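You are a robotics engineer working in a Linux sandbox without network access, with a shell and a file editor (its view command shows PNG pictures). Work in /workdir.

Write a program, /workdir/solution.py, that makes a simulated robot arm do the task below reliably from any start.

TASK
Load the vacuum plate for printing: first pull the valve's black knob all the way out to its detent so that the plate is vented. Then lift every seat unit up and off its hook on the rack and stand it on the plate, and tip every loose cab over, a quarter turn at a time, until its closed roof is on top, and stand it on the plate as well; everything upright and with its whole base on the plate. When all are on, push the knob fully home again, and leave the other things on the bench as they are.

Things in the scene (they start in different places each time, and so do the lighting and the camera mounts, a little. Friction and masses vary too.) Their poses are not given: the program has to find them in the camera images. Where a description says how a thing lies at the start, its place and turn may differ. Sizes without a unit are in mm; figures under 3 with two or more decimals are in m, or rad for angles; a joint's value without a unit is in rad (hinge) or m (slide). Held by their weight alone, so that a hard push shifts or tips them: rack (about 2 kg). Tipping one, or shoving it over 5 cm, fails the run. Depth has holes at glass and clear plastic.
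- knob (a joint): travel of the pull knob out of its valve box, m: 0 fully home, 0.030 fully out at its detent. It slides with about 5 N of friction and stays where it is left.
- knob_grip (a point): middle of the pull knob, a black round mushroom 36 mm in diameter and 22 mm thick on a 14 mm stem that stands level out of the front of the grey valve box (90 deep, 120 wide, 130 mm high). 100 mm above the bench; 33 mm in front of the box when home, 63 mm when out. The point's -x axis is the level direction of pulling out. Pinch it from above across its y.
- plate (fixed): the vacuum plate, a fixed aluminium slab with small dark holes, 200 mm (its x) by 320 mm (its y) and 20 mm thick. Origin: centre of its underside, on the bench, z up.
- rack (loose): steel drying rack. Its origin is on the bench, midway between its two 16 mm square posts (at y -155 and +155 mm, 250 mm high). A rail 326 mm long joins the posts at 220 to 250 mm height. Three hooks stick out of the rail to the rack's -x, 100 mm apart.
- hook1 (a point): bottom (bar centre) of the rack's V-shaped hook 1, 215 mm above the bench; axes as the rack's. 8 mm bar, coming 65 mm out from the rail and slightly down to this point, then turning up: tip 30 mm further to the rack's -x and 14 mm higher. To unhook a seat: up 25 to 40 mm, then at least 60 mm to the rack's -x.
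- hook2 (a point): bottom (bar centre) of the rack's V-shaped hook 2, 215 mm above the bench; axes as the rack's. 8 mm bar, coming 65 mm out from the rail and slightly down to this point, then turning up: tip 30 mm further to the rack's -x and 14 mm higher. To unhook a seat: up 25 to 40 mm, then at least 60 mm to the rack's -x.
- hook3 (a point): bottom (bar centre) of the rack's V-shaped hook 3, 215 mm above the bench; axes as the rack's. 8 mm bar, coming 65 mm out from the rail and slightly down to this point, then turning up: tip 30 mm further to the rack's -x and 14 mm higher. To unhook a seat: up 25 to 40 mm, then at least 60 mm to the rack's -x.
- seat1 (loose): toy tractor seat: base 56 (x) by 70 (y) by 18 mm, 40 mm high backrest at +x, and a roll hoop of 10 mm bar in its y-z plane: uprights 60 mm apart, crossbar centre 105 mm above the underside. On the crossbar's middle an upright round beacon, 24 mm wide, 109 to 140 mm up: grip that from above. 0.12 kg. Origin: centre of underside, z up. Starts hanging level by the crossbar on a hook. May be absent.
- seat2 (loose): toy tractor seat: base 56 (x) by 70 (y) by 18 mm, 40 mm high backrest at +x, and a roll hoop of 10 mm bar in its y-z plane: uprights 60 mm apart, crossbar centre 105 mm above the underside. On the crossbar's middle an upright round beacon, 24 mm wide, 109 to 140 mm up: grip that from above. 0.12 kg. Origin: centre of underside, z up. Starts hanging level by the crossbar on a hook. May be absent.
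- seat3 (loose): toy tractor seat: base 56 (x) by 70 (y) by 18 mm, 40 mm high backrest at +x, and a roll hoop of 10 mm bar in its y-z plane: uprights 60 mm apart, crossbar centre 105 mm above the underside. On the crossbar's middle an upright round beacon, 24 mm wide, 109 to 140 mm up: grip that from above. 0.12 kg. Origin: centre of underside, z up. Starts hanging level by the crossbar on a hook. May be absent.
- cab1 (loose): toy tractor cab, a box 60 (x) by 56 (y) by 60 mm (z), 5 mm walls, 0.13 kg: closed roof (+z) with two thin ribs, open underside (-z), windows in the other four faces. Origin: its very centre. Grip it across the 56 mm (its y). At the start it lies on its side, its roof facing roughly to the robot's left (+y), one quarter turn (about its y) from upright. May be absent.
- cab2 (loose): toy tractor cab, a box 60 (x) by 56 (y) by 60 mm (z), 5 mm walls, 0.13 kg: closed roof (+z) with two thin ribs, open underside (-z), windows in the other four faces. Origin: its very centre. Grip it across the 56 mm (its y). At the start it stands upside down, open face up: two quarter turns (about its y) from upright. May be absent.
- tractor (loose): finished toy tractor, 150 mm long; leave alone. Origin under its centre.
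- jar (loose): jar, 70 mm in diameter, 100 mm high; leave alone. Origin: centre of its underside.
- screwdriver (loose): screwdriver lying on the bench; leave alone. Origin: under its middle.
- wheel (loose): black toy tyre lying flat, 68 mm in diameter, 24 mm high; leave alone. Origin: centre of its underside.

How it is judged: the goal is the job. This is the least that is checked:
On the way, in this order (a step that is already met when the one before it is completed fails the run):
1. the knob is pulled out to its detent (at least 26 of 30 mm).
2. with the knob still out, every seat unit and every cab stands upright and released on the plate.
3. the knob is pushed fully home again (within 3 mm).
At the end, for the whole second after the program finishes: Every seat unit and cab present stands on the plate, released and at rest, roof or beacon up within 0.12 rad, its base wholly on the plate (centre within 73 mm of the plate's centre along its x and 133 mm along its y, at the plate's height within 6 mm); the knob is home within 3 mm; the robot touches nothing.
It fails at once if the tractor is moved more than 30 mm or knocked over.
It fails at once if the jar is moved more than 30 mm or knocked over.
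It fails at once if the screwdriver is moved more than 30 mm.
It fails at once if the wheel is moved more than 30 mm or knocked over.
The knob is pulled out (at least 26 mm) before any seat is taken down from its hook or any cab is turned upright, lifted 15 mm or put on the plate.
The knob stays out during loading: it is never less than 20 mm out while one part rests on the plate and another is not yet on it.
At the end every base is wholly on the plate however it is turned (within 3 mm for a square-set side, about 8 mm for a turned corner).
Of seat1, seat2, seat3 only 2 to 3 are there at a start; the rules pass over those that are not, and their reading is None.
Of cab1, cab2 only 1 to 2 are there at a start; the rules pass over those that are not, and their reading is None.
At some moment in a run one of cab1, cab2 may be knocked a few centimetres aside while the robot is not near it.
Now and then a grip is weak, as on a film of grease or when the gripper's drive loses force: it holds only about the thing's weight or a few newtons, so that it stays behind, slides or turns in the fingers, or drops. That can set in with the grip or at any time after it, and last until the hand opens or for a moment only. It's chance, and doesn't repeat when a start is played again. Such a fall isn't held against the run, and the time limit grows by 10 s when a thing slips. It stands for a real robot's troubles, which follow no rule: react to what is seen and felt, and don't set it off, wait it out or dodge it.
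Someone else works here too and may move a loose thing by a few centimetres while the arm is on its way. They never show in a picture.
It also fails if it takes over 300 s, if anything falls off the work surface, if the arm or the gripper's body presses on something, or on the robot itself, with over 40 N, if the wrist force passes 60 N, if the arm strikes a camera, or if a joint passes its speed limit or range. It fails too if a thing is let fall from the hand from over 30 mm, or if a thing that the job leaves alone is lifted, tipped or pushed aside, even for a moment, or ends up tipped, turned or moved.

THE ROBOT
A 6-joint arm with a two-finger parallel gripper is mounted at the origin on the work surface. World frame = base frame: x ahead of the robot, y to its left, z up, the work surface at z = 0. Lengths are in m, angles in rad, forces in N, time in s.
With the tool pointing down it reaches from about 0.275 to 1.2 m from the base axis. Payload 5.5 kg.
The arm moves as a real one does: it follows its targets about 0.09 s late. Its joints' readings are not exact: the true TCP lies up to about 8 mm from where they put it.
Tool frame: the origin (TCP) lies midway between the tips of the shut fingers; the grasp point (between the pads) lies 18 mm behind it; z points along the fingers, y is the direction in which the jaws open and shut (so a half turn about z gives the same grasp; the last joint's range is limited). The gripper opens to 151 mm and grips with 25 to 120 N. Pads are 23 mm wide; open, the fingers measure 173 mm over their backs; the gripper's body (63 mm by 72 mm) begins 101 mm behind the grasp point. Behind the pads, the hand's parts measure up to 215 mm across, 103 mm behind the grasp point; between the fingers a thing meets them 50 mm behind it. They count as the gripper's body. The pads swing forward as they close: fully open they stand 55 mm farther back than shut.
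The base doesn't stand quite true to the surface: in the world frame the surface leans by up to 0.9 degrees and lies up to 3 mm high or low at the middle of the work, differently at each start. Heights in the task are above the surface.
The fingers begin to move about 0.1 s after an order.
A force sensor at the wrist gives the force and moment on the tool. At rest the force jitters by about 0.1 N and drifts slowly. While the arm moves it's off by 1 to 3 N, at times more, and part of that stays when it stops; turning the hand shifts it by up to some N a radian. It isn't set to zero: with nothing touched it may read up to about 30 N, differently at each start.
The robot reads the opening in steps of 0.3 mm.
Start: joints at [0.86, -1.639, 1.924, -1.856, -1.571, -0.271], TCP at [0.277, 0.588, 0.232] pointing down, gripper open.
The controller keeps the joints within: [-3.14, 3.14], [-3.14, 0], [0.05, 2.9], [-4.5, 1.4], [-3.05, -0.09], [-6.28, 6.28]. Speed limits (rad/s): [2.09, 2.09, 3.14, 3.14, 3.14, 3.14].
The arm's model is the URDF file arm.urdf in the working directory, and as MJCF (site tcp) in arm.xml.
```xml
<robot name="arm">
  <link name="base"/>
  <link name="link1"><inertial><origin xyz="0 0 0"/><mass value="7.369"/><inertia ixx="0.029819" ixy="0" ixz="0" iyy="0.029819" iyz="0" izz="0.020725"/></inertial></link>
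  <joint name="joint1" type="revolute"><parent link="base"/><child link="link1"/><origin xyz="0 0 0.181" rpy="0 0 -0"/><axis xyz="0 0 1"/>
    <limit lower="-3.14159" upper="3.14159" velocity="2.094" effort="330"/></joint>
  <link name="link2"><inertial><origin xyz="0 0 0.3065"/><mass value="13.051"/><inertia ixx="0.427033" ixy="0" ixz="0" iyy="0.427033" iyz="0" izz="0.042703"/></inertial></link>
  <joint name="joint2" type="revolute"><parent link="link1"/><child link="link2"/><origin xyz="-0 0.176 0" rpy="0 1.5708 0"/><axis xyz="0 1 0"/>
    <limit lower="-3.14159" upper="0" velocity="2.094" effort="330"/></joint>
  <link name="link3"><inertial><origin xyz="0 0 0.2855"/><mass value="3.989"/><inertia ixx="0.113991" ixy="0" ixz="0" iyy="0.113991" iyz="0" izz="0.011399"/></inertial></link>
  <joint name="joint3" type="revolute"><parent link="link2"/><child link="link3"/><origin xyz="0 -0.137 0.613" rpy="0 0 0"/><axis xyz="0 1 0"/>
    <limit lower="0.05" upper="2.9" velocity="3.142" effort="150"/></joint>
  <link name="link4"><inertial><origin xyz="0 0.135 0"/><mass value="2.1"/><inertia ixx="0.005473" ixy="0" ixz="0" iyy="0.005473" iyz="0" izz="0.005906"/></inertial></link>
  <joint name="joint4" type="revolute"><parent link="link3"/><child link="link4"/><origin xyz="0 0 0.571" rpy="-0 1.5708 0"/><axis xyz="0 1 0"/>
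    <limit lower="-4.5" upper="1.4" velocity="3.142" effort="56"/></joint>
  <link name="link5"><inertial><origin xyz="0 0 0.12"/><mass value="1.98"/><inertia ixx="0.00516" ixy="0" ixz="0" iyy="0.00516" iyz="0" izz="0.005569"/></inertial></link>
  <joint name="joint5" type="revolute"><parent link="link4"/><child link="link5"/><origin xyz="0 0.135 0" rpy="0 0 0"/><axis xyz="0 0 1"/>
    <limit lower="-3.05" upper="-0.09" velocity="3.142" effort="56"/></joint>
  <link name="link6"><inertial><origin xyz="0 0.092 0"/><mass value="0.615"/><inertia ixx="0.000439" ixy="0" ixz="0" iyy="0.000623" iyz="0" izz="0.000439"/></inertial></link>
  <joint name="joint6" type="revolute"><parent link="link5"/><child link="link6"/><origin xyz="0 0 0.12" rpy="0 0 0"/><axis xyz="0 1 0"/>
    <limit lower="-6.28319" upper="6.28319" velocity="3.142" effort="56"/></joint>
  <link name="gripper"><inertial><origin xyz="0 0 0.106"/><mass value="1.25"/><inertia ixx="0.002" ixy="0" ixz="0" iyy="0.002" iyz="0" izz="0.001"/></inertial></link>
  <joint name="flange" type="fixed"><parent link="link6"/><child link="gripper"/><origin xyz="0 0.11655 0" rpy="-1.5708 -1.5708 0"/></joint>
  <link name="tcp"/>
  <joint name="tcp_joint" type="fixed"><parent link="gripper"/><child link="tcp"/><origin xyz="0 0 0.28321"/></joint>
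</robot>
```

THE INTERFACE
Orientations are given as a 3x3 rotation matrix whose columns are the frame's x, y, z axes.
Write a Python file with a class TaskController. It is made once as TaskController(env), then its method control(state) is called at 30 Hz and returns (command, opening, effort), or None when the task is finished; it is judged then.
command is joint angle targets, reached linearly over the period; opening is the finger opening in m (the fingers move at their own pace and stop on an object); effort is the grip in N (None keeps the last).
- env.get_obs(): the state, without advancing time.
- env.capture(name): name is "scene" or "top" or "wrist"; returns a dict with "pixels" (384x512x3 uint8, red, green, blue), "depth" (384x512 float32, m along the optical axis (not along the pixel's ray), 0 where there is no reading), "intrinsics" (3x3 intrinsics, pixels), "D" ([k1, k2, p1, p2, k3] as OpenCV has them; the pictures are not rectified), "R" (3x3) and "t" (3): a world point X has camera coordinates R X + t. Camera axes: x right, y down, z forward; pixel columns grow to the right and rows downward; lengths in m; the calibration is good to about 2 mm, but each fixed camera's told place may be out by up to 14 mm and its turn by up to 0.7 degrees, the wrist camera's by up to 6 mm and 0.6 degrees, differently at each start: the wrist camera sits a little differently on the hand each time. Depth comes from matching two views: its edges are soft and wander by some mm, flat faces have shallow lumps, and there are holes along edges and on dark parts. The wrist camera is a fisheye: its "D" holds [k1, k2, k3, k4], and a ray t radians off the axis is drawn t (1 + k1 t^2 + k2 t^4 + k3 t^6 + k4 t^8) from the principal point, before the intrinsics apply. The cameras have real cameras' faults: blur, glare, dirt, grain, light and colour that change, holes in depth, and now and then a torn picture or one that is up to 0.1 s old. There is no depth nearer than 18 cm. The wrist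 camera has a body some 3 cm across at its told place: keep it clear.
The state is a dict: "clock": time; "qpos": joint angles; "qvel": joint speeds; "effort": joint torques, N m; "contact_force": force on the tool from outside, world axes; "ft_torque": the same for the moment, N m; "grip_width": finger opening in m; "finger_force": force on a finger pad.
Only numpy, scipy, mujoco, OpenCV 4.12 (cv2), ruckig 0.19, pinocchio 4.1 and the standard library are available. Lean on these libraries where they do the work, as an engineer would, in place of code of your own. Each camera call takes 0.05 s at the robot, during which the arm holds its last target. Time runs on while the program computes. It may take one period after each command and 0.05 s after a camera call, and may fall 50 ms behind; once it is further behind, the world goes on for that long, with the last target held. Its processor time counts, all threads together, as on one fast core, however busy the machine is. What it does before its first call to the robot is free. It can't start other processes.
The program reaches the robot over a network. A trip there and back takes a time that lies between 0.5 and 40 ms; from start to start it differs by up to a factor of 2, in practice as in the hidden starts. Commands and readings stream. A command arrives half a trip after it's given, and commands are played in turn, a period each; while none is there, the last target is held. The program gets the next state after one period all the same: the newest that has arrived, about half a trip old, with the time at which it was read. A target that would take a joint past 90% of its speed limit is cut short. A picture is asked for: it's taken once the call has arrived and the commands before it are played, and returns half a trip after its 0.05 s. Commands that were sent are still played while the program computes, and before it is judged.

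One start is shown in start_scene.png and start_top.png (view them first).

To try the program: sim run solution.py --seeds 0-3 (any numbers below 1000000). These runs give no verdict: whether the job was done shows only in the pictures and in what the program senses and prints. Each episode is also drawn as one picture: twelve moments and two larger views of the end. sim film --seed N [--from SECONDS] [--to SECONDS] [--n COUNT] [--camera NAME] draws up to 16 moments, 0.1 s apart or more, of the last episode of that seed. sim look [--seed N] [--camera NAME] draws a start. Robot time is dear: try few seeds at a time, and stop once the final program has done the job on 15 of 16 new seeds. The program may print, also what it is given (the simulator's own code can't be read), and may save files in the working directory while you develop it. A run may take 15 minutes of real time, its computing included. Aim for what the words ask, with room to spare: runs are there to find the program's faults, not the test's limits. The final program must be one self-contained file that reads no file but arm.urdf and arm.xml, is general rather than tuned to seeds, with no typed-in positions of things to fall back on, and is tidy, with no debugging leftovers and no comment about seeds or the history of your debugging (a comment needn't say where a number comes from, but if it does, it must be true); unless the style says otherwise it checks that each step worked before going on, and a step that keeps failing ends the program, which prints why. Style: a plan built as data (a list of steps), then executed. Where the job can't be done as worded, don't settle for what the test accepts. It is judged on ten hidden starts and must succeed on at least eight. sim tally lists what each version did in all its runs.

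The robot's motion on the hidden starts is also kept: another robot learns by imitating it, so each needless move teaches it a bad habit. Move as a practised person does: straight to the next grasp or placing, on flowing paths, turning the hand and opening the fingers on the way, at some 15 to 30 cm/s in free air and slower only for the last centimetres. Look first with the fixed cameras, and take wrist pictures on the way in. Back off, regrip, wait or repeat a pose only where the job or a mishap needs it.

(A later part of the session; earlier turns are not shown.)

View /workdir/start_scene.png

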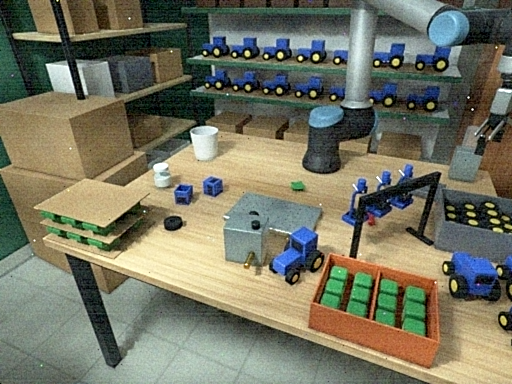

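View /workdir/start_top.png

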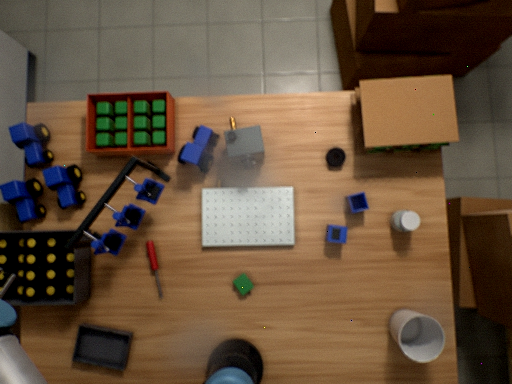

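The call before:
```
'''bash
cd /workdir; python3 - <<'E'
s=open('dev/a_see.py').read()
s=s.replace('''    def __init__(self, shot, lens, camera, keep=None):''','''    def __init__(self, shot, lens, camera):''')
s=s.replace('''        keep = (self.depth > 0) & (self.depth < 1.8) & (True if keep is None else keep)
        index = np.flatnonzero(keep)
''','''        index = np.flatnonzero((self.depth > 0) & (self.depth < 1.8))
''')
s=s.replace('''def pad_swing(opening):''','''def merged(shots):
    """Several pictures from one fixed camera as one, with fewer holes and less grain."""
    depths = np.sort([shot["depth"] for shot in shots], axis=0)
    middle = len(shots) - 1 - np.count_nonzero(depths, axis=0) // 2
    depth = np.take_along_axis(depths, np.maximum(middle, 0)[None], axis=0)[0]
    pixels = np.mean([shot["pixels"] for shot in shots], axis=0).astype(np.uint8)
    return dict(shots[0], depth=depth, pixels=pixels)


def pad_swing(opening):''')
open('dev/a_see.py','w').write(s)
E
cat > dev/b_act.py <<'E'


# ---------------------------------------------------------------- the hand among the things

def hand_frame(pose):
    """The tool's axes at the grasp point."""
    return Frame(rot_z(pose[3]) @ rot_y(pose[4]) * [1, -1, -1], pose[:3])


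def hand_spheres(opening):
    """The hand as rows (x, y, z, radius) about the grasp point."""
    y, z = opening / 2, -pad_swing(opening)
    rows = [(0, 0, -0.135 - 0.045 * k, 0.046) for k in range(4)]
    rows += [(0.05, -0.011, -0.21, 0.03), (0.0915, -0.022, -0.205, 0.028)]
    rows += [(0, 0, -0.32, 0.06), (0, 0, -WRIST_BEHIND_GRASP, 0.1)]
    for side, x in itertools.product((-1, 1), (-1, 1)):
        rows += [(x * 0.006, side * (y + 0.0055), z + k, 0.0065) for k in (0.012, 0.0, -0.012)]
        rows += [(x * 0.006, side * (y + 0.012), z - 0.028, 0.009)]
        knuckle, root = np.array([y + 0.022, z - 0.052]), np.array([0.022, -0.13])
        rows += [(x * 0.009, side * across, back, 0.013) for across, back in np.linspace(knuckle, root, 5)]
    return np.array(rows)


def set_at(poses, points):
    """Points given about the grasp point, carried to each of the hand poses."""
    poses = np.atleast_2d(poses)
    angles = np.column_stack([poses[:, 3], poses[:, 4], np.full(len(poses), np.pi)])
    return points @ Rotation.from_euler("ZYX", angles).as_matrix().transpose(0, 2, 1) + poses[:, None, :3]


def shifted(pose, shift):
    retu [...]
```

    """The middle of the knob in the valve box's frame, or None if it has too little depth."""
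    cloud = view.around(valve.out(KNOB_HOME), 0.07)
    local = valve.into(cloud[:, :3])
    off_axis = length(local[:, 1:] - KNOB_HOME[1:])
    head = (off_axis > 0.013) & (off_axis < 0.022) & (local[:, 2] > 0.1) & (local[:, 0] < -0.058) & (cloud[:, 4] > 0)
    if head.sum() < 60:
        return None
    start = valve @ Frame(rot_y(QUARTER), np.array([np.median(local[head, 0]), 0, KNOB_HOME[2]]))
    score, frame = best_fit(view, cloud[head], KNOB, [start], np.eye(6)[:2])
    return valve.into(frame.p) if score > 0.6 else None


# ---------------------------------------------------------------- grasps and places

Grasp = namedtuple("Grasp", "pose width opening standoff")

ROOMY = 0.012      # clearance that is looked for
TIGHT = 0.002      # least clearance that is accepted
JAW_ROOM = 0.024   # how much wider than a thing the fingers open


def first_clear(options, clearance_of):
    """Of (cost, option) pairs, the option that is best once crowding is counted, or None."""
    best, least = None, np.inf
    for cost, option in sorted(options, key=lambda pair: pair[0])[:120]:
        if cost >= least:
            break
        clearance = clearance_of(option)
        cost += 300 * max(ROOMY - clearance, 0)
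        if clearance > TIGHT and cost < least:
            best, least = option, cost
    return best


def righting_turn(frame, yaw):
    """The change of pitch, for a hand at this yaw, that brings the frame's z upright."""
    x, _, z = rot_z(-yaw) @ frame.R[:, 2]
    return wrap(-np.arctan2(x, z) - QUARTER) + QUARTER


def grasp_options(part, present):
    """(cost, grasp) for each way to take the part; the tipping grasps have the camera on top."""
    frame = part.frame
    if part.shape is CAB:
        jaws = [(frame.R[:, 1], 0.056, 0), (frame.R[:, 0], 0.060, 2.5)]
    elif part.turns == 0:
        spins = [0] if part.hanging else np.arange(4) * np.pi / 4
        jaws = [(rot_z(spin) @ frame.R[:, 1], BEACON_WIDTH, 0.5 * (spin > 0)) for spin in spins]
    else:
        jaws = [(np.cross(frame.R[:, 2], UP), BEACON_WIDTH, 0)]

    for (axis, width, penalty), side in itertools.product(jaws, (1, -1)):
        if abs(axis[2]) > 0.6:
            continue
        yaw = nearest_yaw(heading(side * axis) - QUARTER, present[3])
        turn = righting_turn(frame, yaw)
        turn -= QUARTER * (turn > 1.4 * QUARTER)
        tilts = [(-turn / 2 + lean, 3 * abs(lean)) for lean in (0, 0.11, -0.11, 0.21, -0.21)]
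        if abs(turn) < 0.4:
            tilts += [(lean, 3 * abs(lean)) for lean in (0.45, -0.45, 0.75, -0.75)]
        elif turn < 0:
            tilts = [(pitch, cost + 4) for pitch, cost in tilts]
        if abs(turn) >= 0.4:
            tilts += [(lean, 6 + abs(lean)) for lean in (0, 0.4, -0.4)]
        for (pitch, cost), room in itertools.product(tilts, (JAW_ROOM, 0.6 * JAW_ROOM)):
            ahead = hand_frame(np.array([0, 0, 0, yaw, pitch])).R[:, 2]
            if part.shape is CAB:
                pads, standoff = frame.p - 0.003 * ahead, 0.095
            else:
                square_on = np.clip(-ahead @ frame.R[:, 2], 0, 1)
                pads, standoff = frame.out(UP * (0.128 + 0.005 * square_on)), 0.08
                pads[2] = max(pads[2], 0.028)
            pose = np.append(pads + pad_swing(width) * ahead, [yaw, pitch])
            cost += penalty + 0.6 * abs(yaw - present[3]) + 0.2 * max(abs(yaw) - 2.5, 0) + 0.5 * (room < JAW_ROOM)
            yield cost, Grasp(pose, width, width + room, standoff)


def choose_grasp(scene, part, present):
    clearance = scene.surroundings(but=part)

    def clearance_of(grasp):
        back = -hand_frame(grasp.pose).R[:, 2] * grasp.standoff
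        poses = [shifted(grasp.pose, share * back) for share in (0, 0.3, 0.65, 1)]
        return clearance(poses, hand_spheres(grasp.opening), floor=False).min()

    return first_clear(grasp_options(part, present), clearance_of)


def setting_pitch(part, pose):
    """The pitch at which the held part is to be set down, and whether it is upright then."""
    turn = righting_turn(part.frame, pose[3])
    for quarters in (0, 1, -1, 2):
        pitch = pose[4] + turn - quarters * QUARTER
        if abs(pitch) <= MAX_PITCH + 0.02:
            return pitch, quarters == 0
    return pose[4], False


def plate_spots(scene, part):
    """(cost, point) for places on the plate: cabs at one end, seats towards the rack."""
    towards_rack = np.sign(scene.plate.into(scene.rack.p)[1])
    if part.shape is CAB:
        pair = sum(other.shape is CAB for other in scene.parts) > 1
        slots = [(-0.046, -0.095), (0.046, -0.095)] if pair else [(0, -0.085)]
    else:
        trio = sum(other.shape is SEAT for other in scene.parts) > 2
        slots = [(-0.044, 0.0), (0.044, 0.0), (0, 0.09)] if trio else [(0, 0.0), (0, 0.09)]
    spots = [(0.3 * rank, slot) for rank, slot in enumerate(slots)]
    spots += [(2 + 8 * min(np.hypot(x - u, y - v) for u, v in slots), (x, y))
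              for x in np.linspace(-0.048, 0.048, 5) for y in np.linspace(-0.11, 0.11, 11)]
    return [(cost, scene.plate.out(np.array([x, y * towards_rack, PLATE_TOP]))) for cost, (x, y) in spots]


def bench_spots(scene, part):
    """(cost, point) for places near the part on which it would rest flat."""
    spots = []
    for x, y in itertools.product(np.linspace(-0.12, 0.12, 7), repeat=2):
        point = part.middle * [1, 1, 0] + [x, y, 0]
        if abs(scene.plate_margin(point)) > (0.045 if part.shape is CAB else 0.09):
            spots.append((12 * np.hypot(x, y), point + UP * scene.support(point)))
    return spots


def setting_pose(part, grip, point, yaw, pitch):
    """The hand pose that rests the held part, at `grip` in the hand, on the point."""
    pose = np.array([0, 0, 0, yaw, pitch])
    outline = (hand_frame(pose) @ grip).out(part.shape.outline)
    low, high = outline.min(axis=0), outline.max(axis=0)
    return shifted(pose, point - np.append((low + high)[:2] / 2, low[2]))


def choose_place(scene, part, grip, grasp, present):
    """(point, hand pose) to set the held part down: on the plate if it can come upright."""
    pitch, upright = setting_pitch(part, present)
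    clearance = scene.surroundings(but=part)
    hand = hand_spheres(grasp.opening)
    load = np.column_stack([grip.out(part.shape.outline), np.zeros(len(part.shape.outline))])
    if upright:
        frame = hand_frame(np.append(present[:4], pitch)) @ grip
        square = present[3] + wrap(heading(scene.plate.R[:, 0]) - heading(frame.R[:, 0]), QUARTER)
        spots, yaws = plate_spots(scene, part), square + QUARTER * np.array([0, -1, 1])
    else:
        spots, yaws = bench_spots(scene, part), present[3] + np.array([0, -0.4, 0.4, -0.8, 0.8, -1.5, 1.5])
    others = np.array([other.middle for other in scene.parts if other is not part and not other.lost] + [10 * UP])
    options = [(cost + 0.8 * abs(yaw - present[3]), (point, yaw)) for cost, point in spots for yaw in yaws
               if abs(yaw) < MAX_YAW + 0.4 and not np.any((length(others[:, :2] - point[:2]) < 0.066) & (others[:, 2] < 0.12))]

    def clearance_of(option):
        pose = setting_pose(part, grip, *option, pitch)
        above = [shifted(pose, UP * height) for height in (0, 0.035, 0.07)]
        regrips = [] if upright else [np.append(pose[:4], tilt) for tilt in (0, -np.pi / 4)]
        room = clearance(above + regrips, hand, floor=False).min()
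        if room > TIGHT:
            room = min(room, clearance([shifted(p, UP * 0.004) for p in above], load, floor=False).min() - 0.002)
        if upright:
            room = min(room, scene.plate_margin(set_at(pose, load[:, :3])).min() - 0.006)
        return room

    choice = first_clear(options, clearance_of)
    return None if choice is None else (choice[0], setting_pose(part, grip, *choice, pitch))


# ---------------------------------------------------------------- motion

CRUISE = 0.30          # m/s in free air
NEAR = 0.10            # m/s for the last centimetres
CREEP = 0.010          # m/s where a stiff contact is expected
ACCELERATION = 0.8
PATH_MARGIN = 0.025


def rounded(corners):
    """Closely spaced points along a polyline whose corners are rounded off."""
    points = [corners[0]]
    for point in corners[1:]:
        if length(point - points[-1]) > 1e-4:
            points.append(point)
    t = np.linspace(0, 1, 24)[:, None]
    curve = [points[0][None]]
    for before, corner, after in zip(points, points[1:], points[2:]):
        entry, leave = (corner + (end - corner) * min(0.5, 0.16 / length(end - corner)) for end in (before, after))
        curve.append((1 - t) ** 2 * entry + 2 * t * (1 - t) * corner + t ** 2 * leave)
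    curve = np.vstack(curve + [corners[-1][None]])
    along = np.append(0, np.cumsum(length(np.diff(curve, axis=0))))
    even = np.linspace(0, along[-1], 200)
    return np.column_stack([np.interp(even, along, column) for column in curve.T]), even


def lay_path(start, goal, via=(), turn_after=0.0, turn_before=0.0):
    """Hand poses from start to goal round the via points, turning the hand on the way."""
    points, along = rounded([start[:3], *via, goal[:3]])
    total = max(along[-1], 1e-6)
    first, last = min(turn_after / total, 0.35), 1 - min(turn_before / total, 0.55)
    share = np.clip((np.linspace(0, 1, len(points)) - first) / (last - first), 0, 1)
    share = share * share * (3 - 2 * share)
    return np.column_stack([points, start[3:] + share[:, None] * (goal[3:] - start[3:])])


def route(start, leave, enter, goal, clearance, spheres):
    """The lowest clear path that leaves by the shifts `leave` and comes in along `enter`."""
    out = [start[:3] + shift for shift in leave]
    high_start, high_end = out[-1], goal[:3] + 1.35 * enter
    fixed = 0.7 * length(np.diff([start[:3], *out], axis=0)).sum(), 0.6 * length(enter)
    best, best_slack = None, -np.inf
    for level in min(high_start[2], high_end[2]) + np.array([0, 2, 4, 6, 9, 12, 15, 18, 22, 26, 31]) / 100:
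        crest = [np.append(point[:2], max(point[2], level)) for point in (high_start, high_end)]
        via = [*out, *crest, high_end, goal[:3] + 0.65 * enter]
        poses = lay_path(start, goal, via, min(fixed[0], 0.06), length(enter))
        along = np.append(0, np.cumsum(length(np.diff(poses[:, :3], axis=0))))
        free = np.minimum(along - fixed[0], along[-1] - along - fixed[1])
        checked = thinned(np.flatnonzero(free >= min(0, free.max())), 12 + int(along[-1] / 0.03))
        gaps = clearance(poses[checked], spheres)
        slack = np.min(gaps - np.clip(0.004 + 0.25 * free[checked], 0, PATH_MARGIN))
        if slack > best_slack + 0.002:
            best, best_slack = poses, slack
        if slack > 0:
            break
    if best_slack < -0.015:
        raise Mishap("there is no clear way for the hand")
    return best


class Track:
    """Plays a path: brisk in free air, slower in bends, at its ends and before a contact."""

    def __init__(self, poses, slow_start=0.0, slow_end=0.0, creep=0.0, speed=CRUISE, moving=0.0):
        steps = np.diff(poses, axis=0)
        wrist = np.diff(set_at(poses, np.array([[0, 0, -WRIST_BEHIND_GRASP]]))[:, 0], axis=0)
        effort = np.maximum(length(steps * [1, 1, 1, 0.17, 0.22]), 0.6 * length(wrist)) + 1e-7
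        effort = np.append(0, np.cumsum(effort))
        even = np.linspace(0, effort[-1], 20 + int(effort[-1] / 0.001))
        self.poses = np.column_stack([np.interp(even, effort, column) for column in poses.T])
        along = np.append(0, np.cumsum(length(np.diff(self.poses[:, :3], axis=0))))
        self.left = along[-1] - along

        bend = ndimage.gaussian_filter1d(np.gradient(self.poses[:, :3], even, axis=0), 6 * 0.001 / even[1],
                                         axis=0, order=1, mode="nearest") / even[1]
        limit = np.minimum(speed, np.sqrt(1.0 / (length(bend) + 1e-6)))
        limit[(along < slow_start) | (self.left < slow_end)] = np.minimum(
            NEAR, limit[(along < slow_start) | (self.left < slow_end)])
        limit[self.left < creep] = CREEP
        ramp = 2 * ACCELERATION * even
        squared = np.minimum(np.minimum.accumulate(limit ** 2 - ramp) + ramp,
                             np.minimum.accumulate((limit ** 2 + ramp)[::-1])[::-1] - ramp)
        self.speeds = np.sqrt(np.maximum(squared, CREEP ** 2))
        self.times = np.append(0, np.cumsum(even[1] / self.speeds[1:]))

        self.clock = ruckig.Ruckig(1, PERIOD)
        self.now, self.next = ruckig.InputParameter(1), ruckig.OutputParameter(1)
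        self.now.current_velocity = [min(moving / self.speeds[0], 1.0)]
        self.now.target_position = [self.times[-1]]
        self.now.max_velocity, self.now.max_acceleration, self.now.max_jerk = [1.0], [4.0], [40.0]
        self.finished = False

    def _at(self, values):
        return np.interp(self.now.current_position[0], self.times, values)

    @property
    def distance_left(self):
        return self._at(self.left)

    @property
    def speed(self):
        return self._at(self.speeds) * self.now.current_velocity[0]

    def brake(self):
        self.now.control_interface = ruckig.ControlInterface.Velocity

    def advance(self):
        self.finished = self.clock.update(self.now, self.next) != ruckig.Result.Working
        self.next.pass_to_input(self.now)
        return np.array([self._at(column) for column in self.poses.T])


class Kinematics:
    def __init__(self):
        self.model = mujoco.MjModel.from_xml_path("arm.xml")
        self.data = mujoco.MjData(self.model)

    def forward(self, joints):
        """The TCP's frame."""
        self.data.qpos[:] = joints
        mujoco.mj_kinematics(self.model, self.data)
        return Frame(self.data.site_xmat[0].reshape(3, 3).copy(), self.data.site_xpos[0].copy())

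    def inverse(self, tcp, joints):
        """The joint angles for a TCP frame close to that of the given ones."""
        jacobian = np.zeros((6, 6))
        for _ in range(3):
            now = self.forward(joints)
            mujoco.mj_comPos(self.model, self.data)
            mujoco.mj_jacSite(self.model, self.data, jacobian[:3], jacobian[3:], 0)
            error = np.append(tcp.p - now.p, Rotation.from_matrix(tcp.R @ now.R.T).as_rotvec())
            joints = joints + np.linalg.solve(jacobian, error)
        return np.clip(joints, self.model.jnt_range[:, 0] + 0.02, self.model.jnt_range[:, 1] - 0.02)


class Robot:
    """The arm, hand and cameras in the bench frame. Its generators yield one command a period."""

    def __init__(self, env):
        self.env, self.kinematics = env, Kinematics()
        self.lenses, self.camera_shifts = {}, {"top": np.zeros(3), "scene": np.zeros(3)}
        self.pad_offsets = []
        self.shift, self.bench = np.zeros(3), np.zeros(3)    # base frame less bench frame; bench plane
        self.state = self.joints = self.pose = self.opening = self.mount = self.rest_force = None
        self.track = self.held_width = None

    def start(self, state):
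        self.state, self.joints, self.opening = state, np.array(state["qpos"]), state["grip_width"]
        self.rest_force = np.array(state["contact_force"])
        self.pose = self.measured_pose()

    def _to_base(self, point):
        return self.shift + UP * (self.bench[:2] @ point[:2] + self.bench[2])

    def measured_pose(self):
        tcp = self.kinematics.forward(self.state["qpos"])
        point = tcp.p - GRASP_BEHIND_TCP * tcp.R[:, 2]
        yaw = heading(tcp.R[:, 1]) + QUARTER
        yaw = wrap(yaw) if self.pose is None else self.pose[3] + wrap(yaw - self.pose[3])
        x, _, z = rot_z(-yaw) @ tcp.R[:, 2]
        return np.append(point - self._to_base(point), [yaw, np.arctan2(-x, -z)])

    def register(self, view, near, shift=np.zeros(3)):
        """Take the bench's height near a place from a wrist view, and move the frame by `shift`."""
        change = view.bench_at(near) - self.bench[:2] @ near[:2] - self.bench[2]
        self.bench[2] += change
        self.shift = self.shift + shift
        self.pose = shifted(self.pose, -shift - UP * change)
        self.track = None

    def look(self, name, count=1):
        shots = [self.env.capture(name) for _ in range(count)]
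        shot = merged(shots) if count > 1 else shots[0]
        if name not in self.lenses:
            self.lenses[name] = Lens(shot)
        camera = Frame(np.array(shot["R"]), np.array(shot["t"])).inverse()
        if name != "wrist":
            return View(shot, self.lenses[name], camera.moved(self.camera_shifts[name]))
        if self.mount is None:
            self.mount = camera.inverse() @ self.kinematics.forward(self.state["qpos"])
        return self._wrist_view(shot, self.lenses[name], camera)

    def _wrist_view(self, shot, lens, camera):
        """The view corrected by where the pads appear in it, and with the fingers cut out."""
        width = self.state["grip_width"]
        depth = np.array(shot["depth"])
        close = np.nonzero((depth > 0) & (depth < 0.27))
        points = self.mount.into(lens.rays[close] * depth[close][:, None])
        if 0.045 < width < 0.11 and self.held_width is None and abs(width - self.opening) < 0.001:
            offset = pad_offset(points, width)
            if offset is not None:
                self.pad_offsets.append(offset)
        offset = np.median(self.pad_offsets, axis=0) if self.pad_offsets else np.zeros(3)
        x, y, z = (points - offset).T
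        finger = (np.abs(x) < 0.026) & (np.abs(np.abs(y) - width / 2 - 0.02) < 0.022) & (z < 0.012 - pad_swing(width))
        depth[close[0][finger], close[1][finger]] = 0
        tcp = camera @ self.mount
        view = View(dict(shot, depth=depth), lens, camera.moved(-tcp.R @ offset - self.shift))
        grasp_point = tcp.p - GRASP_BEHIND_TCP * tcp.R[:, 2] - self.shift
        view.hand = Frame(tcp.R, grasp_point - UP * view.bench_at(grasp_point))
        return view

    @property
    def force(self):
        """The force on the tool over what it has read lately."""
        return self.state["contact_force"] - self.rest_force

    def follow(self, poses, **pace):
        self.track = Track(poses, **pace)

    def tick(self, settle=0.08):
        """One period: move on along the track, if any. `settle` is how fast the force's zero follows."""
        if self.track is not None:
            self.pose = self.track.advance()
            if self.track.finished:
                self.track = None
        hand = hand_frame(self.pose)
        tcp = hand.moved(self._to_base(hand.p) + GRASP_BEHIND_TCP * hand.R[:, 2])
        self.joints = self.kinematics.inverse(tcp, self.joints)
        self.rest_force += settle * self.force
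        yield self.joints, self.opening, GRIP

    def wait(self, seconds):
        for _ in range(round(seconds / PERIOD)):
            yield from self.tick()

    def halt(self):
        if self.track is not None:
            self.track.brake()
        while self.track is not None:
            yield from self.tick()

    def yield_to_contact(self, relief):
        """Stop where the arm is, which is short of its last target, and ease off by `relief`."""
        self.track = None
        self.pose = shifted(self.measured_pose(), relief * self.force / length(self.force))

    @property
    def slipped(self):
        return self.held_width is not None and self.state["grip_width"] < self.held_width - 0.005

    def run(self, until=0.0, touch=False):
        """Go on until that far from the track's end. With `touch`, stop at a support and say so."""
        while self.track is not None and (not until or self.track.distance_left > until):
            yield from self.tick(settle=0.03 if touch else 0.08)
            if self.slipped:
                yield from self.halt()
                raise Mishap("it slipped out of the fingers")
            if touch and self.force[2] > 3.0:
                self.yield_to_contact(0.0001)
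                return True
            if length(self.force) > 14:
                self.yield_to_contact(0.002)
                yield from self.wait(0.2)
                raise Mishap("the hand met something")
        return False

    def give_way(self, free):
        """Move a little with the force, along the directions that the matrix `free` keeps."""
        force = free @ self.force
        force *= max(1 - 1.5 / max(length(force), 1e-9), 0)
        self.pose = shifted(self.pose, np.clip(force * 4e-6, -0.0003, 0.0003))

    def close(self, width, free=None):
        """Shut the fingers on a thing of about this width, giving way along `free` if it is fixed."""
        self.opening = 0.0
        widths = deque(maxlen=3)
        for _ in range(45):
            yield from self.tick(settle=0.0)
            if free is not None:
                self.give_way(free)
            widths.append(self.state["grip_width"])
            stalled = len(widths) == 3 and np.ptp(widths) < 0.0004 and widths[-1] < width + 0.007
            if stalled and (free is None or length(free @ self.force) < 6):
                break
        if abs(widths[-1] - width) > 0.007:
            raise Mishap(f"the fingers shut to {widths[-1] * 1000:.0f} mm, not {width * 1000:.0f} mm")
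        self.held_width = widths[-1]

    def release(self, opening):
        self.opening, self.held_width = opening, None
        for _ in range(25):
            yield from self.tick(settle=0.3)
            if self.state["grip_width"] > opening - 0.008:
                return
        raise Mishap("the fingers do not open")


# ---------------------------------------------------------------- the job

Step = namedtuple("Step", "action part turns", defaults=(None, None))    # turns: still needed after it

MAX_FAILURES = 5
TIME_LIMIT = 280.0


class TaskController:
    def __init__(self, env):
        self.robot = Robot(env)
        self.scene = self.program = None
        self.leave = [0.05 * UP]      # shifts by which the hand has to leave its present place
        self.held = self.grip = self.grasp = None
        self.knob_pose = None         # the hand's pose and the bench's height at the knob when home
        self.knob_state = "home"

    def control(self, state):
        if self.program is None:
            self.robot.start(state)
            self.program = self.execute()
        self.robot.state = state
        return next(self.program, None)

    def say(self, text):
        print(f"{self.robot.state['clock']:6.1f} s  {text}")

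    def build_plan(self):
        """The steps that lead from the present state of things to the finished job."""
        scene = self.scene
        if scene is None:
            return [Step("survey")]
        todo = sorted((part for part in scene.parts if part is self.held or not scene.loaded(part)), key=self.rank)
        plan = [Step("pull_knob")] if todo and self.knob_state != "out" else []
        for part in todo:
            if part.lost:
                return plan + [Step("find", part)]
            for turns in range(max(part.turns, 1) - 1, -1, -1):
                if part is not self.held or plan:
                    plan.append(Step("pick", part))
                plan.append(Step("put_down", part, turns))
        if todo or self.knob_state != "home":
            plan += [Step("check_plate"), Step("push_knob")]
        return plan + [Step("withdraw")]

    def rank(self, part):
        """Cabs go before seats, whose hoops would be in the way of the tilted hand."""
        if part is self.held or part.lost:
            return (0, part.lost, 0, 0)
        blocked = not part.hanging and choose_grasp(self.scene, part, self.robot.pose) is None
        start = self.scene.plate.p if part.hanging else self.scene.knob
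        return (1 + blocked, part.hanging, part.shape is SEAT, length(part.middle - start))

    def execute(self):
        failures = Counter()
        plan = deque(self.build_plan())
        while plan:
            step = plan.popleft()
            title = step.action.replace("_", " ") + (f": {step.part.name}" if step.part else "")
            self.say(title)
            try:
                yield from getattr(self, step.action)(*filter(None, [step.part]))
                if step.turns is not None and step.turns != step.part.turns:
                    raise Mishap("it is not turned as planned")
                if step.action in ("survey", "find"):
                    plan = deque(self.build_plan())
            except Mishap as mishap:
                self.say(f"{title} did not work: {mishap}")
                yield from self.robot.halt()
                failures[title] += 1
                if failures[title] >= MAX_FAILURES or self.robot.state["clock"] > TIME_LIMIT:
                    self.say(f"giving up after {failures[title]} failures of '{title}': {mishap}")
                    return
                if self.held is not None and self.robot.slipped:
                    self.held.lost, self.held = True, None
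                    self.robot.held_width, self.leave = None, [0.02 * UP]
                plan = deque(self.build_plan())
        self.say("done")

    # ---- moving about

    def head_for(self, goal, enter, opening, **pace):
        """Start along a clear path that comes in to the goal from `enter` away."""
        robot = self.robot
        spheres = hand_spheres(min(max(opening, robot.state["grip_width"]), 0.1))
        if self.held is not None:
            load = self.grip.out(self.held.shape.outline)
            spheres = np.vstack([spheres, np.column_stack([load, np.zeros(len(load))])])
        poses = route(robot.pose, self.leave, enter, goal, self.scene.surroundings(but=self.held), spheres)
        robot.follow(poses, slow_start=0.4 * length(self.leave[0]), slow_end=0.6 * length(enter), **pace)
        self.leave = [0.02 * UP]

    def come_in(self, goal, enter, speed, **pace):
        """Bend the rest of the approach to a corrected goal; `speed` is the hand's present one."""
        start = self.robot.pose
        line = enter / length(enter)
        height = (start[:3] - goal[:3]) @ line
        aside = length(start[:3] - goal[:3] - height * line) + 0.05 * np.abs(goal - start)[3:].max()
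        if aside < 0.012:
            via, straight = [start[:3] - 0.15 * height * line, goal[:3] + 0.6 * height * line], 0.5 * height
        else:
            via, straight = [goal[:3] + max(height, 0.85 * length(enter)) * line], 0.6 * length(enter)
        poses = lay_path(start, goal, via, 0.0, straight)
        self.robot.follow(poses, slow_end=0.5 * length(enter), speed=0.15, moving=speed * (aside < 0.012), **pace)

    def sight(self, measure):
        """Take wrist pictures, the first without stopping, until `measure` makes something of one."""
        robot = self.robot
        for _ in range(3):
            view = robot.look("wrist")
            yield from robot.tick()
            result = measure(view)
            yield from robot.tick()
            if result is not None:
                return view, result, 0.0 if robot.track is None else robot.track.speed
            yield from robot.halt()
        return view, None, 0.0

    # ---- the steps

    def survey(self):
        """Find everything with the fixed cameras."""
        robot = self.robot
        robot.look("wrist")
        top = robot.look("top", 3)
        scene = Scene(top)
        side = robot.look("scene")
        valve = find_valve(side)
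        if valve is not None and length(valve.p - scene.valve.p) < 0.06:
            robot.camera_shifts["scene"] = scene.valve.p - valve.p
        robot.bench[:2] = (top.bench[:2] + side.bench[:2]) / 2
        robot.bench[2] = -robot.bench[:2] @ scene.plate.p[:2]
        robot.pose = robot.measured_pose()
        self.scene = scene
        self.say("found " + ", ".join(f"{part.name} ({part.turns} turns)" for part in scene.parts))
        yield from ()

    def knob_grasp(self):
        yaw = nearest_yaw(heading(self.scene.valve.R[:, 0]), 0.0)
        return np.append(self.scene.knob - UP * pad_swing(KNOB_WIDTH), [yaw, 0.0])

    def measure_valve(self, view):
        """(box, knob in the box's frame or None) as this wrist view has them, or None."""
        cloud = view.around(self.scene.valve.p, 0.125)
        top = cloud[(np.abs(cloud[:, 2] - VALVE_TOP - 0.004) < 0.011) & (cloud[:, 3] < BLUE)]
        valve = find_slab(top, VALVE_SIZE, cell=0.003)
        if valve is None:
            return None
        if valve.R[:, 0] @ self.scene.valve.R[:, 0] < 0:
            valve = valve.turned(rot_z(np.pi), valve.p)
        gap = VALVE.distance(valve.into(cloud[:, :3]))
        rim = np.abs(valve.into(cloud[:, :3])[:, :2]) > VALVE_SIZE / 2 - 0.004
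        valve = settle(view, cloud[(np.abs(gap) < 0.005) & rim.any(axis=1) & (cloud[:, 2] > 0.02)], VALVE, valve, LEVEL)
        return valve, find_knob(view, valve)

    def take_knob(self):
        """Pinch the knob from above. The box is the landmark that ties the arm to the top camera."""
        robot, scene = self.robot, self.scene
        enter, opening = 0.1 * UP, KNOB_WIDTH + 0.034
        self.head_for(self.knob_grasp(), enter, opening)
        robot.opening = opening
        yield from robot.run(until=length(enter) + 0.015)
        view, seen, speed = yield from self.sight(self.measure_valve)
        if seen is None:
            raise Mishap("the wrist camera does not see the valve box")
        valve, knob = seen
        robot.register(view, valve.p, valve.p - scene.valve.p)
        scene.valve = Frame(valve.R, scene.valve.p)
        if knob is not None and self.knob_state == "unknown":
            scene.knob_travel = float(np.clip(KNOB_HOME[0] - knob[0], 0, KNOB_TRAVEL))
        aside = 0.0 if knob is None else knob[1]
        self.come_in(shifted(self.knob_grasp(), aside * valve.R[:, 1]), enter, speed)
        yield from robot.run(until=0.04)
        robot.opening = KNOB_WIDTH + 0.014
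        self.leave = [0.06 * UP]
        yield from robot.run()

    def slide_knob(self, target):
        """Grip the knob, slide it until its end stop is felt, let go and see where it is."""
        robot, scene = self.robot, self.scene
        axis = scene.valve.R[:, 0] * (-1 if target else 1)
        sideways = np.eye(3) - np.outer(axis, axis)
        to_go = abs(target - scene.knob_travel)
        self.knob_state = "unknown"
        try:
            yield from robot.close(KNOB_WIDTH, sideways)
            start, speed, stopped = robot.measured_pose()[:3], 0.0, False
            while not stopped and not robot.slipped:
                left = to_go - (robot.pose[:3] - start) @ axis
                if left < -0.007:
                    break
                speed = min(speed + 0.3 * PERIOD, 0.06, np.sqrt(0.006 ** 2 + 0.4 * max(left - 0.002, 0)))
                robot.pose = shifted(robot.pose, speed * PERIOD * axis)
                robot.give_way(sideways)
                yield from robot.tick(settle=0.0)
                stopped = -robot.force @ axis > (16 if left < 0.003 else 30)
            robot.pose = robot.measured_pose()
            moved = (robot.pose[:3] - start) @ axis
            scene.knob_travel = float(np.clip(scene.knob_travel + (moved if target else -moved), 0, KNOB_TRAVEL))
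        finally:
            robot.opening, robot.held_width = KNOB_WIDTH + 0.034, None
        yield from robot.release(KNOB_WIDTH + 0.034)
        seen = self.measure_valve(robot.look("wrist"))
        travel = None if seen is None or seen[1] is None else KNOB_HOME[0] - seen[1][0]
        self.say(f"knob moved {moved * 1000:.1f} mm" + (", end stop felt" if stopped else "")
                 + ("" if travel is None else f", seen {travel * 1000:.1f} mm out"))
        if not stopped or moved < to_go - 0.003 or (travel is not None and abs(travel - target) > 0.004):
            raise Mishap("the knob is not at its end stop")
        scene.knob_travel, self.knob_state = target, "out" if target else "home"

    def pull_knob(self):
        yield from self.take_knob()
        yield from self.slide_knob(KNOB_TRAVEL)

    def push_knob(self):
        yield from self.take_knob()
        self.inspect_plate(["scene"])
        yield from self.slide_knob(0.0)

    def measure_part(self, view, part):
        if part.hanging:
            return self.scene.locate_hanging(view, part)
        return self.scene.locate(view, part, 0.12 if part.shape is CAB else 0.16)

    def pick(self, part):
        """Take hold of the part, after a wrist picture on the way in."""
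        robot, scene = self.robot, self.scene
        turns = part.turns
        grasp = self.grasp_for(part)
        enter = -hand_frame(grasp.pose).R[:, 2] * grasp.standoff
        between_fingers = length(grasp.pose[:3] - robot.pose[:3]) < 0.02 and abs(grasp.pose[3] - robot.pose[3]) < 0.12
        if between_fingers:
            robot.follow(lay_path(robot.pose, grasp.pose))
            yield from robot.run()
        else:
            self.head_for(grasp.pose, enter, grasp.opening)
            yield from robot.run(until=robot.track.distance_left - 0.03)
            robot.opening = grasp.opening
            yield from robot.run(until=grasp.standoff + 0.012)
            view, frame, speed = yield from self.sight(lambda view: self.measure_part(view, part))
            if frame is None:
                part.lost = True
                raise Mishap("it is no longer there")
            part.frame = frame
            if scene.loaded(part) or part.turns != turns:
                raise Mishap("it does not lie as was thought")
            scene.note_strangers(view, part.middle)
            yield from robot.tick()
            planned, grasp = grasp, self.grasp_for(part, grasp.pose)
            if np.abs(grasp.pose - planned.pose)[3:].max() > 0.6:
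                yield from robot.halt()
            robot.register(view, part.middle)
            enter = -hand_frame(grasp.pose).R[:, 2] * grasp.standoff
            robot.opening = grasp.opening
            if np.abs(grasp.pose - planned.pose)[3:].max() > 0.6:
                self.leave = [0.01 * UP]
                self.head_for(grasp.pose, enter, grasp.opening)
            else:
                self.come_in(grasp.pose, enter, speed)
            self.leave = [0.5 * enter]
            yield from robot.run()

        robot.opening = 0.0
        yield from robot.tick()
        disturbed = self.review_plate(["top"])
        try:
            yield from robot.close(grasp.width)
        except Mishap:
            yield from robot.release(grasp.opening)
            raise
        self.take_up(part, grasp)
        if disturbed:
            raise Mishap(f"{disturbed[0].name} is no longer in its place on the plate")

    def grasp_for(self, part, present=None):
        grasp = choose_grasp(self.scene, part, self.robot.pose if present is None else present)
        if grasp is None:
            raise Mishap("there is no room for the hand round it")
        return grasp

    def take_up(self, part, grasp):
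        """Note the part as held: the pads have centred it and squared it to themselves."""
        hand = hand_frame(self.robot.pose)
        grip = hand.inverse() @ part.frame
        if part.shape is CAB:
            across = grip.R[:, np.abs(grip.R[1]).argmax()]
            squaring = Rotation.align_vectors([0, np.sign(across[1]), 0], across)[0].as_matrix()
            grip = Frame(squaring @ grip.R, grip.p * [1, 0, 1])
        self.held, self.grip, self.grasp = part, grip, grasp
        self.leave = [0.04 * UP]
        if part.hanging:
            off_hook = -self.scene.rack.R[:, 0]
            self.leave = [0.033 * UP + distance * off_hook for distance in (0, 0.045, 0.09)]

    def measure_grip(self, view):
        """Where the held part sits in the hand, or None."""
        part = self.held
        frame = view.hand @ self.grip
        cloud = view.around(frame.out(part.shape.middle), 0.075)
        cloud = cloud[(cloud[:, 2] > frame.out(part.shape.outline)[:, 2].min() - 0.025)]
        cloud = self.scene.unexplained(thinned(cloud, 2000), part)
        cloud = cloud[np.abs(view.hand.into(cloud[:, :3])[:, 1]) < (0.032 if part.shape is CAB else 0.045)]
        if len(cloud) < 80:
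            return None
        x, y, z = view.hand.R.T
        freedoms = np.array([[*x, 0, 0, 0], [*z, 0, 0, 0], [0, 0, 0, *y]])
        if part.shape is SEAT:
            freedoms = np.vstack([freedoms, [0, 0, 0, *frame.R[:, 2]], [*y, 0, 0, 0]])
        score, found = best_fit(view, cloud, part.shape, [frame], freedoms)
        if score < 0.6:
            reach = np.pi if part.shape is CAB else 0.8
            starts = [frame.turned(cv2.Rodrigues(y * turn)[0], view.hand.p).moved(-drop * UP)
                      for turn in np.arange(-reach, reach, np.pi / 12) for drop in (0, 0.012)]
            other = best_fit(view, cloud, part.shape, starts, freedoms, 2)
            if other[0] > score + 0.1:
                score, found = other
        self.say(f"DBG grip score {score:.2f} n {len(cloud)} dp {np.round((view.hand.inverse() @ found).p - self.grip.p, 4)} ang {np.degrees(Rotation.from_matrix(found.R @ frame.R.T).as_rotvec()).round(1)}")
        return view.hand.inverse() @ found if score > 0.45 else None

    def place_for(self, part, present):
        part.frame = hand_frame(present) @ self.grip
        place = choose_place(self.scene, part, self.grip, self.grasp, present)
        if place is None:
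            raise Mishap("there is no room to set it down")
        return place

    def put_down(self, part):
        """Carry the held part, turning it towards upright, and lower it until it is felt to rest."""
        robot, scene = self.robot, self.scene
        point, goal = self.place_for(part, robot.pose)
        enter = (0.05 if point[2] else 0.03) * UP
        try:
            self.head_for(goal, enter, self.grasp.width)
            yield from robot.run(until=length(enter) + 0.005)
            view, grip, speed = yield from self.sight(self.measure_grip)
            self.grip = self.grip if grip is None else grip
            part.frame = hand_frame(goal) @ self.grip
            pitch, upright = setting_pitch(part, goal)
            if abs(pitch - goal[4]) > 0.3:
                raise Mishap("it has turned in the fingers")
            robot.register(view, point)
            goal = setting_pose(part, self.grip, point, goal[3], pitch)
            self.come_in(shifted(goal, -0.006 * UP), enter, speed, creep=0.009)
            yield from robot.run(until=0.03)
            touched = yield from robot.run(touch=True)
        finally:
            part.frame = hand_frame(robot.pose) @ self.grip
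        self.say(f"DBG touched {touched} at {(robot.pose[2] - goal[2]) * 1000:.1f} F {robot.force.round(1)}")
        if not touched:
            raise Mishap("it met no support")
        yield from robot.release(self.grasp.opening)
        self.held, self.leave = None, [(0.07 if part.shape is CAB else 0.05) * UP]
        part.frame = rested(part.shape, part.frame, point[2])
        frame = scene.locate(robot.look("wrist"), part, 0.08, trust=0.1)
        self.say(f"DBG after {None if frame is None else (np.round(frame.p - part.frame.p, 4), frame.R[:, 2].round(2), scene.plate.into(frame.p).round(3))}")
        if frame is None:
            part.lost = True
            raise Mishap("it is not where it was set down")
        part.frame = frame
        if upright and not scene.loaded(part):
            raise Mishap("it does not stand on the plate")

    def review_plate(self, cameras):
        """Look again at the parts on the plate; return those that are no longer in order."""
        scene = self.scene
        placed = [part for part in scene.parts if part is not self.held and scene.loaded(part)]
        unseen = list(placed)
        for camera in cameras:
            if not unseen:
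                break
            view = self.robot.look(camera)
            for part in list(unseen):
                points = part.frame.out(thinned(part.shape.outline, 40))
                if view.open_share(points) < 0.85:
                    continue
                unseen.remove(part)
                cloud = scene.unexplained(view.around(part.middle, 0.045), part)
                cloud = cloud[cloud[:, 2] < 0.175]
                score = agreement(view, cloud, part.shape, part.frame, 0.007) if len(cloud) > 60 else 0
                self.say(f"DBG review {camera} {part.name} {score:.2f} {len(cloud)}")
                if score < 0.65:
                    frame = scene.locate(view, part, 0.12, trust=0.15)
                    part.frame, part.lost = frame or part.frame, frame is None
        return [part for part in placed if not scene.loaded(part)]

    def inspect_plate(self, cameras):
        disturbed = self.review_plate(cameras)
        if disturbed:
            raise Mishap(f"{disturbed[0].name} is no longer in its place on the plate")

    def check_plate(self):
        self.inspect_plate(["top", "scene"])
        yield from ()

    def find(self, part):
        """Look for a part that has fallen or gone; if it is hidden, move the arm out of the way."""
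        robot, scene = self.robot, self.scene
        robot.opening = max(robot.opening, 0.07)
        scene.strangers = np.empty((0, 3))
        yield from robot.wait(0.6)
        for attempt in range(2):
            for camera in ("wrist", "top", "scene"):
                view = robot.look(camera)
                frame = self.find_on_hook(view, part) or scene.locate(view, part, 0.4)
                if frame is not None:
                    part.frame, part.lost = frame, False
                    self.say(f"{part.name} is at {np.round(frame.p, 3)}, {part.turns} turns from upright")
                    return
                yield from robot.tick()
            if attempt == 0:
                bearing = heading(part.middle) + 0.5 * np.sign(heading(scene.plate.p) - heading(part.middle))
                aside = np.append(rot_z(bearing) @ [0.45, 0, 0.3], [robot.pose[3], 0.0])
                self.head_for(aside, 0.005 * UP, robot.opening)
                yield from robot.run()
        raise Mishap("no camera shows it")

    def find_on_hook(self, view, part):
        if part.shape is not SEAT:
            return None
        scene = self.scene
        taken = [seat.frame.p for seat in scene.parts if seat.hanging and not seat.lost]
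        for beacon in find_beacons(view.around(scene.rack.p, 0.2)):
            if all(length(beacon[:2] - place[:2]) > 0.05 for place in taken):
                score, frame = recognise_hanging(view, beacon, heading(scene.rack.R[:, 0]))
                if score > 0.5:
                    return frame
        return None

    def withdraw(self):
        robot = self.robot
        robot.follow(lay_path(robot.pose, shifted(robot.pose, 0.09 * UP)), slow_start=0.02)
        yield from robot.run()
        yield from robot.wait(0.15)
E
cat > dev/hook.py <<'E'


# ---- development recorder
import pickle as _pk, os as _os, time as _time, traceback as _tb
_Base=TaskController
class _Env:
    def __init__(s,env,rec): s.env=env;s.rec=rec
    def capture(s,n):
        c=s.env.capture(n);s.rec.append((n,s.ctl.robot.state['clock'],c,dict(s.ctl.robot.state)));return c
    def get_obs(s): return s.env.get_obs()
class TaskController(_Base):
    def __init__(s,env):
        s.shots=[];s.log=[];s.txt=[];s.snaps=[];e=_Env(env,s.shots);e.ctl=s;super().__init__(e)
    def say(s,t):
        s.txt.append((s.robot.state['clock'],t));super().say(t)
    def control(s,st):
        t0=_time.process_time();n=len(s.shots)
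        try: r=super().control(st)
        except Exception: print(_tb.format_exc());r=None
        sc=s.scene
        s.log.append((dict(st),s.robot.pose.copy(),s.robot.opening,_time.process_time()-t0,s.robot.force.copy(),None if r is None else r[0]))
        if len(s.shots)>n and sc is not None:
            s.snaps.append((st['clock'],[(p.name,tuple(p.frame),p.lost) for p in sc.parts],tuple(sc.rack),s.robot.shift.copy(),s.robot.bench.copy(),list(s.robot.pad_offsets)))
        if r is None:
            tag='%08x'%(int(abs(s.log[0][0]['contact_force'][0])*1e7)%2**32)
            _pk.dump(dict(shots=s.shots,log=s.log,txt=s.txt,snaps=s.snaps),open(f'/workdir/data/r_{tag}.pkl','wb'));print('REC',tag,np.round(np.median(s.robot.pad_offsets,axis=0),4) if s.robot.pad_offsets else None,len(s.robot.pad_offsets))
        return r
E
cat > dev/mk.sh <<'E'
cd /workdir; cat dev/a_see.py dev/b_act.py > dev/sol.py; cat dev/sol.py dev/hook.py > dev/try.py
E
sh dev/mk.sh; cat > dev/t3.py <<'E'
from lib import load
from sol import *
import time
np.set_printoptions(precision=3,suppress=True,linewidth=200)
class Env:
    def __init__(s,g): s.g=g;s.n=Counter()
    def capture(s,n): s.n[n]+=1;return s.g[n][s.n[n]%3]
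for i in range(16):
    g=load(i);c=TaskController(Env(g));c.say=lambda t:None;c.robot.start(g['st']);t0=time.process_time()
    list(c.survey());t1=time.process_time();plan=c.build_plan();t2=time.process_time();sc=c.scene
    c.head_for(c.knob_grasp(),.1*UP,.07);t3=time.process_time()
    print(i,'%.2f %.2f %.2f'%(t1-t0,t2-t1,t3-t2),'T %.1f zmax %.2f'%(c.robot.track.times[-1],c.robot.track.poses[:,2].max()),'knob on plate',sc.plate.into(sc.knob)[:2],len(sc.clutter.data),[(s.action[:4],s.part.name) for s in plan if s.action=='pick'])
    sc.knob_travel=.03;pres=c.knob_grasp()
    for p in [s.part for k,s in enumerate(plan) if s.action=='put_down' and s.turns==0]:
        for k in range(max(p.turns,1)+1):
            t0=time.process_time();gr=choose_grasp(sc,p,pres);t1=time.process_time()
            if gr is None: print('   NO GRASP',p.name);break
            c.robot.pose=pres;c.head_for(gr.pose,-hand_frame(gr.pose).R[:,2]*gr.standoff,gr.opening);T1=c.robot.track.times[-1];z1=c.robot.track.poses[:,2].max();t2=time.process_time()
            c.robot.pose=gr.pose;c.take_up(p,gr);pt,goal=c.place_for(p,gr.pose);t3=time.process_time();c.head_for(goal,.05*UP,gr.width);t4=time.process_time()
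            p.frame=hand_frame(goal)@c.grip;c.held=None;c.leave=[.07*UP];pres=goal
            print('   ',p.name,'ms %.0f %.0f %.0f %.0f'%tuple(np.diff([t0,t1,t2,t3,t4])*1e3),np.degrees(gr.pose[3:]).round(),gr.width,round(gr.opening,3),'T %.1f z %.2f'%(T1,z1),'->',sc.plate.into(pt),np.degrees(goal[3:]).round(),'T %.1f z %.2f'%(c.robot.track.times[-1],c.robot.track.poses[:,2].max()),sc.loaded(p))
            if sc.loaded(p):break
E
OMP_NUM_THREADS=1 python3 dev/t3.py
```

```text
0 0.27 0.00 0.01 T 4.3 zmax 0.28 knob on plate [-0.107  0.094] 15367 [('pick', 'cab 1'), ('pick', 'seat 1'), ('pick', 'seat 2')]
Traceback (most recent call last):
  File "/workdir/dev/t3.py", line 19, in <module>
    c.robot.pose=gr.pose;c.take_up(p,gr);pt,goal=c.place_for(p,gr.pose);t3=time.process_time();c.head_for(goal,.05*UP,gr.width);t4=time.process_time()
                                                 ~~~~~~~~~~~^^^^^^^^^^^
  File "/workdir/dev/sol.py", line 1466, in place_for
    raise Mishap("there is no room to set it down")
sol.Mishap: there is no room to set it down
```

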